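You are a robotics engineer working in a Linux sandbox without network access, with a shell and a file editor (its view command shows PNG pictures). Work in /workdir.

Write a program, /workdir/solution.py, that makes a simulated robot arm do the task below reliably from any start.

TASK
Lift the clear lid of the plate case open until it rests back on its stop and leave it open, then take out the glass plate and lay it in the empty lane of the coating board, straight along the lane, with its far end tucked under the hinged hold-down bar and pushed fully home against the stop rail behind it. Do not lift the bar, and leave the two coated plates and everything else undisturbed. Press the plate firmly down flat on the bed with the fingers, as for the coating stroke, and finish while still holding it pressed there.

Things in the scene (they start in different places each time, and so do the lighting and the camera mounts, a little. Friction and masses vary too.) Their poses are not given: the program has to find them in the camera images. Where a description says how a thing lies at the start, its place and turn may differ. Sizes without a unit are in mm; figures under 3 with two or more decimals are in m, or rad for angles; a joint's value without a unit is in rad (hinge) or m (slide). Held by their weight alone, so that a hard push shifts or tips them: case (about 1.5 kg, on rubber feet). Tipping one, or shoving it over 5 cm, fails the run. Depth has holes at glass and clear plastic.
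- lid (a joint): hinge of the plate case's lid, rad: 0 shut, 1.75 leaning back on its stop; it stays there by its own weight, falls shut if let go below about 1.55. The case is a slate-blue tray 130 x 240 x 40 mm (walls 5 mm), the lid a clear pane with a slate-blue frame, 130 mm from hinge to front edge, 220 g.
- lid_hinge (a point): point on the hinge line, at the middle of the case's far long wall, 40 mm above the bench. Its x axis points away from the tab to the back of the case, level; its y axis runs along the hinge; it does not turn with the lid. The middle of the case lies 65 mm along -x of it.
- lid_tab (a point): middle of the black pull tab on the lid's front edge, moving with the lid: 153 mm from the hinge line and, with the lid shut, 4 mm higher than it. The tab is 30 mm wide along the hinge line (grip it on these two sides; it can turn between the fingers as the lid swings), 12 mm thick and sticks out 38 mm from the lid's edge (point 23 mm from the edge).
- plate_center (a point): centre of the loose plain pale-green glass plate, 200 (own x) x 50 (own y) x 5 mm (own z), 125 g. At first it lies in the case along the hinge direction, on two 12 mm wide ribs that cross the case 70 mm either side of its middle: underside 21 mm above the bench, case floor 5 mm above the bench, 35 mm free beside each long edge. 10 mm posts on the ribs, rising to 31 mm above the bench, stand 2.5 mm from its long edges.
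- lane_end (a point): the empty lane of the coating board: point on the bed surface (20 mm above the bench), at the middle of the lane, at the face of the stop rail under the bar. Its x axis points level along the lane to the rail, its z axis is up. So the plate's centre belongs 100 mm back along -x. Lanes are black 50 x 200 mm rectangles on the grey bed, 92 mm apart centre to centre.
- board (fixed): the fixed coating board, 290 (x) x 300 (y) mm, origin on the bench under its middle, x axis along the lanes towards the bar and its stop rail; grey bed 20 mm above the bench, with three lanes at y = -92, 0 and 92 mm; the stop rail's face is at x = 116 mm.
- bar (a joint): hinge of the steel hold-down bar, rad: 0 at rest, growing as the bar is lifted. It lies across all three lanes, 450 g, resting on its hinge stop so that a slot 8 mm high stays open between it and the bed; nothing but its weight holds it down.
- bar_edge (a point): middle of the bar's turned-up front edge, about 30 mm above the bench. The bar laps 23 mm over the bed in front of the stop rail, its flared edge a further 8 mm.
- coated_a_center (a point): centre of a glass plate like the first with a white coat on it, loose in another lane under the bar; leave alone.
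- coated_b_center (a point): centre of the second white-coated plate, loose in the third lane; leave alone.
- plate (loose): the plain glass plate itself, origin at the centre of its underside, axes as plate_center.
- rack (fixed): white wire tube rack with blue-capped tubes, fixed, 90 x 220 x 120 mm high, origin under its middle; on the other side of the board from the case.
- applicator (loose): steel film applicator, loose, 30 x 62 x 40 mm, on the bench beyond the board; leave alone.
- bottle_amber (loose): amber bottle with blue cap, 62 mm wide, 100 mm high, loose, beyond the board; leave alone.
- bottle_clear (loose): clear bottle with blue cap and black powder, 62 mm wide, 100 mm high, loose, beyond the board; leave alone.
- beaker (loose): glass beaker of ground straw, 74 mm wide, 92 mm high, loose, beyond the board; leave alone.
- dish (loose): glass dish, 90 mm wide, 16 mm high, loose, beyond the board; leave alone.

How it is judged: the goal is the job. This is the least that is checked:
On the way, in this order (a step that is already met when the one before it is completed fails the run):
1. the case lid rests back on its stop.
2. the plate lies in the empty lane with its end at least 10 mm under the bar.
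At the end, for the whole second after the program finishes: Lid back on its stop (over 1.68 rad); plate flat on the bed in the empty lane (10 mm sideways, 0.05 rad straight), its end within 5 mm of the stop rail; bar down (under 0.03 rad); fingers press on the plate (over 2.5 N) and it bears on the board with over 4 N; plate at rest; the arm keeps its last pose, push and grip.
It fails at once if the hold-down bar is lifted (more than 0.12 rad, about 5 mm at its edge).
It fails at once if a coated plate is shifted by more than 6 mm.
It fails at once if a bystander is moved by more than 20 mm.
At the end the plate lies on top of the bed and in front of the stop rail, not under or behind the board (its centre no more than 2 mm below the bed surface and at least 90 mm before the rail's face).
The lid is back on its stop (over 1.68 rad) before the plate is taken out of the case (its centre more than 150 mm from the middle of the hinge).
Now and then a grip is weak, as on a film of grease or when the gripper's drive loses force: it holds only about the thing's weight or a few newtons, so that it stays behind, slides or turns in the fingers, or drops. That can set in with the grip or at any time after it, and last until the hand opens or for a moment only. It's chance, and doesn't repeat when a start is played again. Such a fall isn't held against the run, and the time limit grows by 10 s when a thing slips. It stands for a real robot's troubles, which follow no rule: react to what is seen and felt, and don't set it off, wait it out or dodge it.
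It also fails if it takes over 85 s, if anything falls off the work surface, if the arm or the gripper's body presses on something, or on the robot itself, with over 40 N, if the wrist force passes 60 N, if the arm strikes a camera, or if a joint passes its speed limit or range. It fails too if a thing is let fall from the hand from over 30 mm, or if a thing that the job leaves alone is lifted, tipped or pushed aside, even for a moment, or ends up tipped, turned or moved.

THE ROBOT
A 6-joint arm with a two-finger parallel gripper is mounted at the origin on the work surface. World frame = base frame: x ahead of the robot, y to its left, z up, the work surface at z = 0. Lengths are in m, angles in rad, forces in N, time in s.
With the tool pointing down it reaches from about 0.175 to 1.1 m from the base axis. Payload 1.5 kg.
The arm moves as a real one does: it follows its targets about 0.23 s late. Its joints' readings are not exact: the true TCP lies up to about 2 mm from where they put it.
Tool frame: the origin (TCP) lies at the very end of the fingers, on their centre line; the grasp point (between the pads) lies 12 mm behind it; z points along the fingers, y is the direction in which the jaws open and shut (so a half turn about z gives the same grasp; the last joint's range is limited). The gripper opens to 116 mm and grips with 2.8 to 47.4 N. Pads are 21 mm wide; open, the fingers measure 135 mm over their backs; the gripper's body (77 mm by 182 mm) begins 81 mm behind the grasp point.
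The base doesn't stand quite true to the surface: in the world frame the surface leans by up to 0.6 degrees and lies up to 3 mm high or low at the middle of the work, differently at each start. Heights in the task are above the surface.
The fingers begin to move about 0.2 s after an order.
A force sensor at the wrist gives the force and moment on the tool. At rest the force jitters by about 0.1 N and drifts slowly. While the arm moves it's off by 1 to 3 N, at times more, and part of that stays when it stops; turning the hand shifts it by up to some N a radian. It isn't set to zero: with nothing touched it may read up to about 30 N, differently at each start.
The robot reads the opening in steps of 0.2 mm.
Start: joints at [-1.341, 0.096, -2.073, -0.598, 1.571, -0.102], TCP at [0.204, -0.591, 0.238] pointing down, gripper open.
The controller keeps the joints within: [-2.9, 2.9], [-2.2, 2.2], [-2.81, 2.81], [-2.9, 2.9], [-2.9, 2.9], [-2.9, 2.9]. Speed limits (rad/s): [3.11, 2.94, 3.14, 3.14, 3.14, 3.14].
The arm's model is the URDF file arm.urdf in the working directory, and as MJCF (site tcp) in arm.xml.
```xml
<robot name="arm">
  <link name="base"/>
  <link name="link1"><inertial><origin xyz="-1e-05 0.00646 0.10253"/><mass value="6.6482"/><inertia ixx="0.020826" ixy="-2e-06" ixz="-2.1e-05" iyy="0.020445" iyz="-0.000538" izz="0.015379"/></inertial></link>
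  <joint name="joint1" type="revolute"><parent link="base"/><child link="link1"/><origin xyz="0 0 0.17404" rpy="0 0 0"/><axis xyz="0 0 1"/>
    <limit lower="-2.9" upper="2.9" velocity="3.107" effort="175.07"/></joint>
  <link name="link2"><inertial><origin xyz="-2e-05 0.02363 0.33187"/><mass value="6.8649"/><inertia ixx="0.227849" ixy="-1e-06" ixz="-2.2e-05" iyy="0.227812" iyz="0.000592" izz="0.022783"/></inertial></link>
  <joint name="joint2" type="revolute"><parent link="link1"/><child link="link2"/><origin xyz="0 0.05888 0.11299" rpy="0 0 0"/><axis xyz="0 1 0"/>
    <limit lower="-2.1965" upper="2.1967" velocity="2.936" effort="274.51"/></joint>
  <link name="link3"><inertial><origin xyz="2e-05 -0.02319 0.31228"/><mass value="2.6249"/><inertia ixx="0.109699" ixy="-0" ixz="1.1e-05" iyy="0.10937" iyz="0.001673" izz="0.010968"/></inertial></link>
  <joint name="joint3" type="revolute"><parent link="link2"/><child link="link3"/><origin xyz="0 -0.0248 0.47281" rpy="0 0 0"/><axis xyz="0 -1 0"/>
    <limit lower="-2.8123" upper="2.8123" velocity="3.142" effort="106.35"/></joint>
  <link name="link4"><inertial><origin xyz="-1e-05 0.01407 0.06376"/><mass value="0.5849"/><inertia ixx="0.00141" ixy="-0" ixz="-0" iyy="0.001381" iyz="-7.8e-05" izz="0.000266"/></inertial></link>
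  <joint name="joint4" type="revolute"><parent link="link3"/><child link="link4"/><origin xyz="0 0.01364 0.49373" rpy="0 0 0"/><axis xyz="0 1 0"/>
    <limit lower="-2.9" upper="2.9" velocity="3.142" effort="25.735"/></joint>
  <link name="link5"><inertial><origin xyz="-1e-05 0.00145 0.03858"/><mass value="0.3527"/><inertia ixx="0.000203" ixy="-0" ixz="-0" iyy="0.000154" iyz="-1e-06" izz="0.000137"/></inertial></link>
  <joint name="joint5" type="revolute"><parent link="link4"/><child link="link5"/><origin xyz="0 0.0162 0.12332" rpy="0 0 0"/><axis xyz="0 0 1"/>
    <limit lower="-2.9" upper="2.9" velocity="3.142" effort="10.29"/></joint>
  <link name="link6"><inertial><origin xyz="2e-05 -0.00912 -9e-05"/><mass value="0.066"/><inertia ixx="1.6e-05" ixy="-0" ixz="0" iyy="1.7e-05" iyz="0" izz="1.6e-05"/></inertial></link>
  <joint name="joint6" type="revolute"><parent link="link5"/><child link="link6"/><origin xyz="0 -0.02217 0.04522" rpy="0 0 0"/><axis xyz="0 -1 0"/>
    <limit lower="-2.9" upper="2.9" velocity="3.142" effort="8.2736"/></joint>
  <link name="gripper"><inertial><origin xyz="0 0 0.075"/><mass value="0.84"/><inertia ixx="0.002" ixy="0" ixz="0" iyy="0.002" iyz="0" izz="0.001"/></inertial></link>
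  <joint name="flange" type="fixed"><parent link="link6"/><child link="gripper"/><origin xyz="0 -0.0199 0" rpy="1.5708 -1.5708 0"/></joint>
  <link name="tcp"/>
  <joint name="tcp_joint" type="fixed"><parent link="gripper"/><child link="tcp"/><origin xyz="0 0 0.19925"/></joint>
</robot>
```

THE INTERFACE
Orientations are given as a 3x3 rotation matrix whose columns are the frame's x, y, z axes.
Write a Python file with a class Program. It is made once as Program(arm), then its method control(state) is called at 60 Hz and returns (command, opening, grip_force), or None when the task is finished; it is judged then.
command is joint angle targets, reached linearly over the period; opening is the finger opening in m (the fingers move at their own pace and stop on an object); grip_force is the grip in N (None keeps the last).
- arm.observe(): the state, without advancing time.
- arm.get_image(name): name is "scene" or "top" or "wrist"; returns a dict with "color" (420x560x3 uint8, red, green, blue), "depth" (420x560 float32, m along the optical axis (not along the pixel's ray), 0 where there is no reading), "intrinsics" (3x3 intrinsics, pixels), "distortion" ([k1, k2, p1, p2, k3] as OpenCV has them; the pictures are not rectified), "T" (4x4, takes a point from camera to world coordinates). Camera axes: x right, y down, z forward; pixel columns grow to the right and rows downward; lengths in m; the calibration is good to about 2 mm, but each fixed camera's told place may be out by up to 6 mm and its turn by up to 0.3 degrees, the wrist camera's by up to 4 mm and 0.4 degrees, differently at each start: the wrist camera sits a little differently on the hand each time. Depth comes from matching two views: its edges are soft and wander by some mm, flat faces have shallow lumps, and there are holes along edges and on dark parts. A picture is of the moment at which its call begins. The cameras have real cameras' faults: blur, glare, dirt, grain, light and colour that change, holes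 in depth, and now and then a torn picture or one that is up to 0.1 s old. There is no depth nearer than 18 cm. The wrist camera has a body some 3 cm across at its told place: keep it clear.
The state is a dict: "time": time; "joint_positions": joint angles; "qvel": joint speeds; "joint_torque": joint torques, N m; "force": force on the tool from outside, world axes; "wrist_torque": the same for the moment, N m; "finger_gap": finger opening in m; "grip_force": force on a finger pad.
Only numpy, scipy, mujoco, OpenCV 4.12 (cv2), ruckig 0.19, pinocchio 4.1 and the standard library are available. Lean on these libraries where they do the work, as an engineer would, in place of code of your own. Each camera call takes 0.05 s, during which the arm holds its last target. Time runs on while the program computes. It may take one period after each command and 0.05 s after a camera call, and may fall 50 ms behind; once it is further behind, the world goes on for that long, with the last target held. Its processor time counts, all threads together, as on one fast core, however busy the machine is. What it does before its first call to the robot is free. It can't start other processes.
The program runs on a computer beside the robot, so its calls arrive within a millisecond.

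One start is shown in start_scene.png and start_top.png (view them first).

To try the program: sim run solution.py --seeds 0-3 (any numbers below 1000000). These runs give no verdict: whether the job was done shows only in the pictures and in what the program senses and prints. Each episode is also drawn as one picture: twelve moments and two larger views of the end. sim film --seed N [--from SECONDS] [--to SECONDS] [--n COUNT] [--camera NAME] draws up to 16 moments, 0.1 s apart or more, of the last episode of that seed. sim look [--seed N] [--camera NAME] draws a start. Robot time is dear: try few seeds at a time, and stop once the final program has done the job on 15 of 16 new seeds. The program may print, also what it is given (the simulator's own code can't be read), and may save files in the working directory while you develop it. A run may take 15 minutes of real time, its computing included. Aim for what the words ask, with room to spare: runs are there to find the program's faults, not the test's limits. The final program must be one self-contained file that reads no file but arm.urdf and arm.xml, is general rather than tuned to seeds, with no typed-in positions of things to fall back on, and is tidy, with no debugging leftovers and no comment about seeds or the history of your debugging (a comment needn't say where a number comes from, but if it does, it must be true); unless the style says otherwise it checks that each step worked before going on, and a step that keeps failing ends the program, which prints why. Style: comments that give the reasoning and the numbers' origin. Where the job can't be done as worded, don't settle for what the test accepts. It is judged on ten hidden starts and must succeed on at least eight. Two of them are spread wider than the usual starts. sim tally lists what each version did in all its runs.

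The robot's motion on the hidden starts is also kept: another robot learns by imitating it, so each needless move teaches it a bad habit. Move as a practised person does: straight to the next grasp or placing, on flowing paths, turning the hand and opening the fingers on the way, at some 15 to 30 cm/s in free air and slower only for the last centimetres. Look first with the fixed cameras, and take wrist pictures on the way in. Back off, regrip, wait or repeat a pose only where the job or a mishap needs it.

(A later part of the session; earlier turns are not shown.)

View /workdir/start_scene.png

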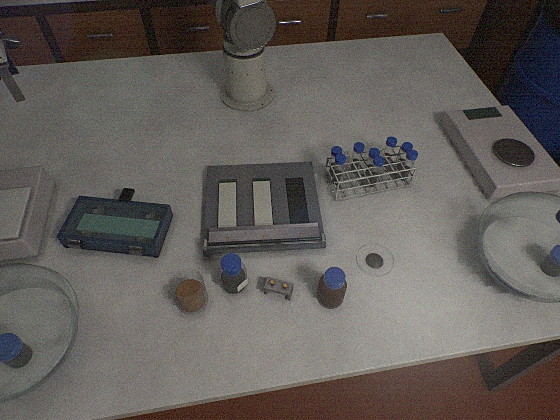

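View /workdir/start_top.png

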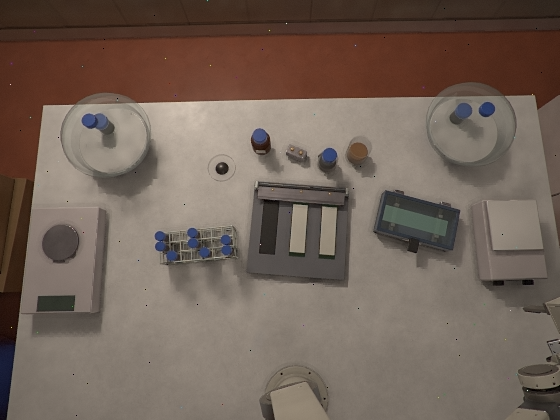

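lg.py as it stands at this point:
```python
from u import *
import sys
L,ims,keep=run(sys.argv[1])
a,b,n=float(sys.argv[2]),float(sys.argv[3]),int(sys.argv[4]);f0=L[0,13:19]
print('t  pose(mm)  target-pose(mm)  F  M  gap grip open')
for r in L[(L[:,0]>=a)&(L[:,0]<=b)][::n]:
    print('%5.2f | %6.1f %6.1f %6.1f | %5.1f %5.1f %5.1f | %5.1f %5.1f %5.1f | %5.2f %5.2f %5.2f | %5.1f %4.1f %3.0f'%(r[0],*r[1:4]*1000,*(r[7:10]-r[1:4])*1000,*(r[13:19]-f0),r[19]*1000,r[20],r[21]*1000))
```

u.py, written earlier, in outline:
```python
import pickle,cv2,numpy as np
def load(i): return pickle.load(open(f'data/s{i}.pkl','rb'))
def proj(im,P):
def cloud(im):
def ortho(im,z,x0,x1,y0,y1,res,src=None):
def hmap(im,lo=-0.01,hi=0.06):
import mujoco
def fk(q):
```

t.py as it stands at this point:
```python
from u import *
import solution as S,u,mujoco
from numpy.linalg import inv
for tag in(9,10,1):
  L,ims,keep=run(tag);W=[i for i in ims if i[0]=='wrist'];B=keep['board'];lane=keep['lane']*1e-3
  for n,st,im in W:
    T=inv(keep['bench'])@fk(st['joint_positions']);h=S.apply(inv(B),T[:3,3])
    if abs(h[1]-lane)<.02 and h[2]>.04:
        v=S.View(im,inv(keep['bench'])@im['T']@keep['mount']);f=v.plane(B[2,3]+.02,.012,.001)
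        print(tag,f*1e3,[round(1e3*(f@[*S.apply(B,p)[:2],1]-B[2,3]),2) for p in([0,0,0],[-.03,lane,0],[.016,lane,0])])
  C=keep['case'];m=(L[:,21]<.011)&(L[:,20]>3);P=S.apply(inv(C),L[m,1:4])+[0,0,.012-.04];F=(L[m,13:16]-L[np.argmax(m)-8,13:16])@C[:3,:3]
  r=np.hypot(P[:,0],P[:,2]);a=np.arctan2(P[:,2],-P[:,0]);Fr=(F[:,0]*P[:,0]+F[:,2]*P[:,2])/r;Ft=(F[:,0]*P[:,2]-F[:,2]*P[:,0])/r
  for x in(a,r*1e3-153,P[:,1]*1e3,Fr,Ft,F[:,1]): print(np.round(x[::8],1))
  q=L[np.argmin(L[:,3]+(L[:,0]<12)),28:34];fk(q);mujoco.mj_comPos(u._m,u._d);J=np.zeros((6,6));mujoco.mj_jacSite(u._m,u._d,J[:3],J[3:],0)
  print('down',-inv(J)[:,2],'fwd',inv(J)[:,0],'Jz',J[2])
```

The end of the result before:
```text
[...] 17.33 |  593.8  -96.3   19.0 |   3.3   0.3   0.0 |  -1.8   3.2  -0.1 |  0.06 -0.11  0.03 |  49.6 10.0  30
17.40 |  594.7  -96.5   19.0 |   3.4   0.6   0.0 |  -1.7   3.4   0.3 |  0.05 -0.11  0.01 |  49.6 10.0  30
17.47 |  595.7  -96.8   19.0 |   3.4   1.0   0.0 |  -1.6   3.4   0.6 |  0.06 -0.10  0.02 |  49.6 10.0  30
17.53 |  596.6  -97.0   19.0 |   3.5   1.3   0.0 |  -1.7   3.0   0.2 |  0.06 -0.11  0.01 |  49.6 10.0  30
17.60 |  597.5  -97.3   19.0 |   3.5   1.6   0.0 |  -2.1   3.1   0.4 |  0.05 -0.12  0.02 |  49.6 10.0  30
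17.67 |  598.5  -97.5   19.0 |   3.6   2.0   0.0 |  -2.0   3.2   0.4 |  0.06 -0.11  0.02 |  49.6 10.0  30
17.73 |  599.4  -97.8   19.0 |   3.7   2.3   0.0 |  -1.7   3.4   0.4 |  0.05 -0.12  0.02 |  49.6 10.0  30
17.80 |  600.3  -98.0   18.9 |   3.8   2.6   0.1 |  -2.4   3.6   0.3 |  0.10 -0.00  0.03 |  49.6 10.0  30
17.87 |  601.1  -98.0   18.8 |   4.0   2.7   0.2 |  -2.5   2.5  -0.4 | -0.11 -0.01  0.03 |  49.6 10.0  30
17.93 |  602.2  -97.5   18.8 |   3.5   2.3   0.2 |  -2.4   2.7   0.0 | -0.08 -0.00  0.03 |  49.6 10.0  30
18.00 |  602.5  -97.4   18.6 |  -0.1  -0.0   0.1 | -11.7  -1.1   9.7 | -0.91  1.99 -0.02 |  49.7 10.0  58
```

```bash
cd /workdir; grep drawn out_2.txt out_4.txt out_9.txt; python3 lg.py 2 15.6 21 4; cat > t.py <<'E'
from u import *
o=[]
for tag in(2,4,9,17):
    L,ims,keep=run(tag);W=[i for i in ims if i[0]=='wrist'];o.append(np.hstack([w[2]['color'][:345,:,::-1] for w in (W[9],W[10],W[-1])]))
cv2.imwrite('a.png',np.vstack(o))
E
python3 t.py
```

View /workdir/a.png

```text
out_2.txt:seed 2 drawn, picture: /workdir/pics/film_46_2.png
out_4.txt:seed 4 drawn, picture: /workdir/pics/film_45_4.png
out_9.txt:seed 9 drawn, picture: /workdir/pics/film_47_9.png
t  pose(mm)  target-pose(mm)  F  M  gap grip open
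15.61 |  488.4   88.7   21.5 |   1.9  -0.2  -1.9 |  -0.2   1.7  -1.2 |  0.15  0.15 -0.05 |  49.6 10.0  30
15.68 |  489.3   88.6   20.9 |   0.9  -0.1  -1.2 |   0.1   2.0  -1.4 |  0.14  0.14 -0.06 |  49.6 10.0  30
15.74 |  489.8   88.5   20.5 |   0.5  -0.1  -0.9 |  -0.2   1.8  -1.3 |  0.15  0.15 -0.06 |  49.6 10.0  58
15.81 |  490.0   88.5   20.3 |   0.3  -0.0  -0.6 |  -0.2   1.9  -1.6 |  0.14  0.14 -0.06 |  49.6 10.0  58
15.88 |  490.1   88.5   20.2 |   0.2  -0.0  -0.5 |  -0.6   1.9  -1.4 |  0.14  0.15 -0.06 |  49.6 10.0  58
15.94 |  490.3   88.5   20.2 |   0.0  -0.0  -0.5 |  -0.1   2.1   0.3 |  0.14  0.14 -0.06 |  51.2  0.0  58
16.01 |  490.6   88.5   20.3 |  -0.3  -0.1  -0.6 |  -0.3   1.7   0.3 |  0.16  0.16 -0.06 |  56.1  0.0  30
16.07 |  490.7   88.5   20.2 |  -0.4  -0.1  -0.5 |  -0.4   1.9   0.4 |  0.15  0.15 -0.06 |  57.5  0.0  30
16.14 |  490.7   88.5   20.1 |  -0.4  -0.0  -0.4 |  -0.4   1.9   0.3 |  0.14  0.16 -0.06 |  57.9  0.0  30
16.21 |  490.6   88.5   20.0 |  -0.3  -0.0  -0.4 |  -0.1   1.7   0.2 |  0.15  0.15 -0.05 |  56.4  0.0  30
16.27 |  490.6   88.5   20.0 |  -0.3  -0.0  -0.3 |  -0.4   1.8   0.3 |  0.13  0.16 -0.06 |  49.9  0.3  30
16.34 |  490.6   88.5   20.0 |  -0.3  -0.0  -0.3 |  -0.4   1.0   2.8 |  0.12  0.16 -0.05 |  48.2 14.2  30
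16.41 |  490.6   88.5   20.0 |  -0.3  -0.0  -0.3 |  -0.4   1.5   2.8 |  0.18  0.19 -0.05 |  48.2 14.2  30
16.48 |  490.6   88.5   20.0 |  -0.1  -0.0  -0.1 |  -0.3   1.5   2.6 |  0.18  0.18 -0.05 |  48.2 14.2  30
16.54 |  490.6   88.5   20.0 |   1.6  -0.2   0.7 |  -0.5   1.4   2.8 |  0.18  0.18 -0.05 |  48.2 14.2  30
16.61 |  490.7   88.5   20.0 |   5.0  -0.6   1.0 |  -1.0   1.9   1.4 |  0.21  0.29 -0.05 |  48.2 13.3  30
16.68 |  492.2   88.6   20.9 |   7.4  -1.1   0.1 |  -3.1   0.2  19.3 |  0.28  0.64 -0.03 |  46.5 15.7  30
16.74 |  495.2   88.3   22.0 |   8.4  -1.3  -1.0 |  -0.9   1.5   0.3 |  0.16  0.18 -0.06 |  36.5  0.1  30
16.81 |  497.8   88.0   22.1 |   9.8  -1.4  -1.1 |  -0.2   1.4   0.2 |  0.15  0.16 -0.06 |  31.6  0.0  30
16.88 |  500.2   87.7   21.7 |  11.4  -1.5  -0.7 |  -1.7   1.7   5.6 |  0.33  0.41 -0.03 |  30.3  2.5  30
16.94 |  503.8   87.3   21.7 |  11.8  -1.6  -0.7 |  -1.6   1.8   5.2 |  0.30  0.44 -0.04 |  30.2  2.4  30
17.01 |  507.6   86.9   21.7 |  11.9  -1.6  -0.7 |  -1.0   1.9   5.0 |  0.31  0.44 -0.04 |  30.0  2.6  30
17.07 |  511.5   86.5   21.7 |  12.0  -1.6  -0.7 |  -1.0   2.1   5.2 |  0.28  0.42 -0.04 |  30.0  2.4  30
17.14 |  515.4   86.1   21.7 |  12.0  -1.6  -0.7 |  -1.8   2.1   4.9 |  0.30  0.42 -0.04 |  30.0  2.5  30
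17.21 |  519.3   85.6   21.7 |  10.8  -1.5  -0.7 |  -1.9   2.2   4.8 |  0.29  0.43 -0.05 |  30.0  2.6  30
17.27 |  523.2   85.2   21.7 |   7.9  -1.1  -0.7 |  -1.2   2.0   5.0 |  0.29  0.41 -0.04 |  30.0  2.4  30
17.34 |  526.5   84.9   21.7 |   4.6  -0.8  -0.7 |  -1.4   2.5   5.5 |  0.29  0.41 -0.05 |  30.0  2.7  30
17.41 |  529.0   84.6   21.7 |   2.5  -0.5  -0.7 |  -1.4   2.2   4.9 |  0.29  0.40 -0.04 |  30.0  2.5  30
17.48 |  530.5   84.4   21.7 |   2.0  -0.5  -0.7 |  -1.4   1.5   5.1 |  0.31  0.44 -0.04 |  30.0  2.8  30
17.54 |  531.5   84.3   21.7 |   2.0  -0.5  -0.7 |  -1.5   2.0   6.0 |  0.32  0.46 -0.04 |  30.0  3.0  30
17.61 |  532.4   84.2   21.7 |   2.1  -0.5  -0.7 |  -1.6   1.7   6.3 |  0.31  0.47 -0.04 |  30.0  3.0  30
17.68 |  533.3   84.1   21.7 |   2.1  -0.5  -0.7 |  -1.7   1.8   5.8 |  0.32  0.46 -0.04 |  30.0  3.0  30
17.74 |  534.3   84.0   21.7 |   2.1  -0.5  -0.7 |  -1.6   1.5   5.8 |  0.31  0.46 -0.04 |  30.0  2.9  30
17.81 |  535.3   83.9   21.7 |   2.1  -0.5  -0.7 |  -1.7   2.0   6.0 |  0.31  0.47 -0.04 |  30.0  2.9  30
17.88 |  536.3   83.8   21.7 |   2.1  -0.5  -0.7 |  -1.7   1.9   5.8 |  0.31  0.45 -0.03 |  30.0  2.9  30
17.94 |  537.3   83.7   21.7 |   2.1  -0.5  -0.7 |  -1.7   1.7   5.8 |  0.32  0.46 -0.03 |  30.0  2.9  30
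18.01 |  538.3   83.6   21.7 |   2.1  -0.5  -0.7 |  -1.8   1.7   6.0 |  0.31  0.46 -0.03 |  30.0  2.9  30
18.07 |  539.3   83.5   21.7 |   2.1  -0.5  -0.7 |  -1.5   2.0   6.1 |  0.32  0.45 -0.04 |  30.0  2.9  30
18.14 |  540.3   83.4   21.7 |   2.1  -0.5  -0.7 |  -1.5   2.0   6.0 |  0.31  0.46 -0.04 |  30.0  2.9  30
18.21 |  541.3   83.3   21.7 |   2.1  -0.5  -0.7 |  -1.5   1.8   6.0 |  0.30  0.46 -0.04 |  30.0  2.9  30
18.27 |  542.2   83.2   21.7 |   2.2  -0.5  -0.7 |  -3.8   2.2   8.3 |  0.37  1.09  0.03 |  30.0  3.9  30
18.34 |  542.6   83.4   21.5 |  -0.2  -0.2   0.1 | -16.5   2.2  25.4 |  0.80  3.71  0.28 |  30.0 12.7  58
18.41 |  542.6   83.5   21.5 |  -0.2  -0.3   0.1 | -16.9   2.3  27.4 |  0.82  3.76  0.27 |  30.0 13.5  58
18.48 |  542.6   83.5   21.5 |  -0.2  -0.3   0.1 | -17.2   2.3  27.0 |  0.82  3.76  0.27 |  30.0 13.6  58
18.54 |  542.6   83.1   21.6 |  -0.3   0.1   0.1 | -16.1  -4.9  27.0 | -0.61  3.52  0.20 |  32.8 13.6  58
18.61 |  542.9   83.1   21.6 |  -0.5   0.1  -0.0 |  -5.5  -1.2  11.1 | -0.17  1.19  0.02 |  40.1  5.5  58
18.68 |  543.0   83.1   21.6 |  -0.6   0.1   0.0 |  -5.2  -1.1   9.8 | -0.09  1.22  0.06 |  48.4  4.9  58
18.74 |  543.0   83.1   21.6 |  -0.6   0.1   0.0 |  -4.6  -0.4   9.3 | -0.04  1.09  0.06 |  55.3  4.6  58
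18.81 |  543.0   83.1   21.6 |  -0.6   0.1   0.5 |  -4.3  -0.5   8.7 | -0.01  1.01  0.05 |  57.4  4.3  58
18.88 |  543.0   83.1   21.6 |  -0.6   0.1   2.2 |  -4.3  -0.4   8.5 | -0.02  1.00  0.05 |  57.9  4.3  58
18.94 |  542.9   83.1   21.6 |  -0.6   0.1   4.0 |  -2.8  -0.5  10.1 | -0.01  0.69  0.00 |  57.9  5.1  58
19.01 |  543.0   83.1   21.6 |  -0.6   0.1   4.6 |  -4.5  -1.2  14.0 | -0.00  1.00  0.05 |  58.0  7.0  58
19.07 |  542.8   83.1   21.6 |  -0.5   0.1   4.6 |   0.6   1.5   3.7 |  0.25 -0.07 -0.11 |  58.0  2.0  58
19.14 |  542.2   83.1   21.7 |   0.1   0.1   4.5 |   0.3   1.7   1.3 |  0.21  0.02 -0.07 |  58.0  0.7  58
19.21 |  541.8   83.1   22.0 |   0.6   0.1   4.2 |  -0.3   2.0  -0.1 |  0.15  0.16 -0.06 |  58.0  0.0  58
19.27 |  542.1   83.1   23.0 |   0.2   0.1   3.2 |  -0.2   1.4  -0.1 |  0.15  0.14 -0.05 |  58.0  0.0  58
19.39 |  542.9   83.1   25.0 |  -0.6   0.0   1.1 |  -0.1   1.5  -0.0 |  0.15  0.14 -0.06 |  58.0  0.0  66
19.46 |  543.3   83.2   25.7 |  -0.9   0.0  -0.0 |   0.1   1.8  -0.3 |  0.16  0.16 -0.06 |  58.0  0.0  66
19.52 |  543.5   83.2   26.1 |  -1.1   0.0  -0.5 |  -0.1   1.8  -0.1 |  0.15  0.15 -0.05 |  58.0  0.0  66
19.59 |  543.5   83.2   26.2 |  -2.0   0.1  -0.6 |  -0.6   1.7  -0.2 |  0.15  0.15 -0.06 |  58.0  0.0  66
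19.66 |  543.5   83.2   26.2 |  -4.7   0.4  -0.6 |  -0.2   1.8  -0.1 |  0.15  0.15 -0.06 |  62.3  0.0  66
19.73 |  543.6   83.2   26.4 |  -8.8   0.8  -0.7 |  -0.2   1.5  -0.2 |  0.15  0.14 -0.06 |  65.0  0.0  66
19.79 |  542.7   83.2   26.6 | -11.8   1.2  -0.9 |   0.2   2.0   0.3 |  0.15  0.12 -0.06 |  65.9  0.0  66
19.86 |  539.6   83.0   26.1 | -10.9   1.6  -0.5 |  -0.2   1.5  -0.4 |  0.16  0.14 -0.05 |  66.0  0.0  66
19.93 |  535.7   82.9   25.6 |  -7.1   1.7  -0.2 |  -0.6   1.9  -0.3 |  0.15  0.16 -0.05 |  66.0  0.0  66
19.99 |  532.6   82.8   25.5 |  -2.3   1.6  -1.0 |  -0.4   1.3  -0.1 |  0.15  0.17 -0.05 |  66.0  0.0  66
20.06 |  530.7   82.8   25.2 |   1.9   1.4  -2.2 |  -0.6   1.7   0.0 |  0.15  0.18 -0.06 |  66.0  0.0  66
20.12 |  530.6   82.8   25.3 |   4.2   1.2  -3.6 |   0.1   1.6  -0.2 |  0.16  0.14 -0.05 |  66.0  0.0  66
20.19 |  531.1   82.8   25.7 |   5.8   0.9  -5.2 |   0.0   1.8   0.3 |  0.16  0.15 -0.05 |  66.0  0.0  66
20.26 |  530.9   82.8   24.6 |   7.1   0.8  -4.8 |  -0.3   1.8   0.3 |  0.15  0.18 -0.04 |  66.0  0.0  66
20.32 |  531.1   82.8   22.5 |   7.1   0.8  -2.8 |  -0.2   1.4   0.1 |  0.15  0.18 -0.05 |  66.0  0.0  66
20.39 |  533.0   82.9   21.4 |   0.0   0.0   0.0 | -30.0  -2.8  43.6 |  0.96  6.41  1.10 |  66.0 22.3  66
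```

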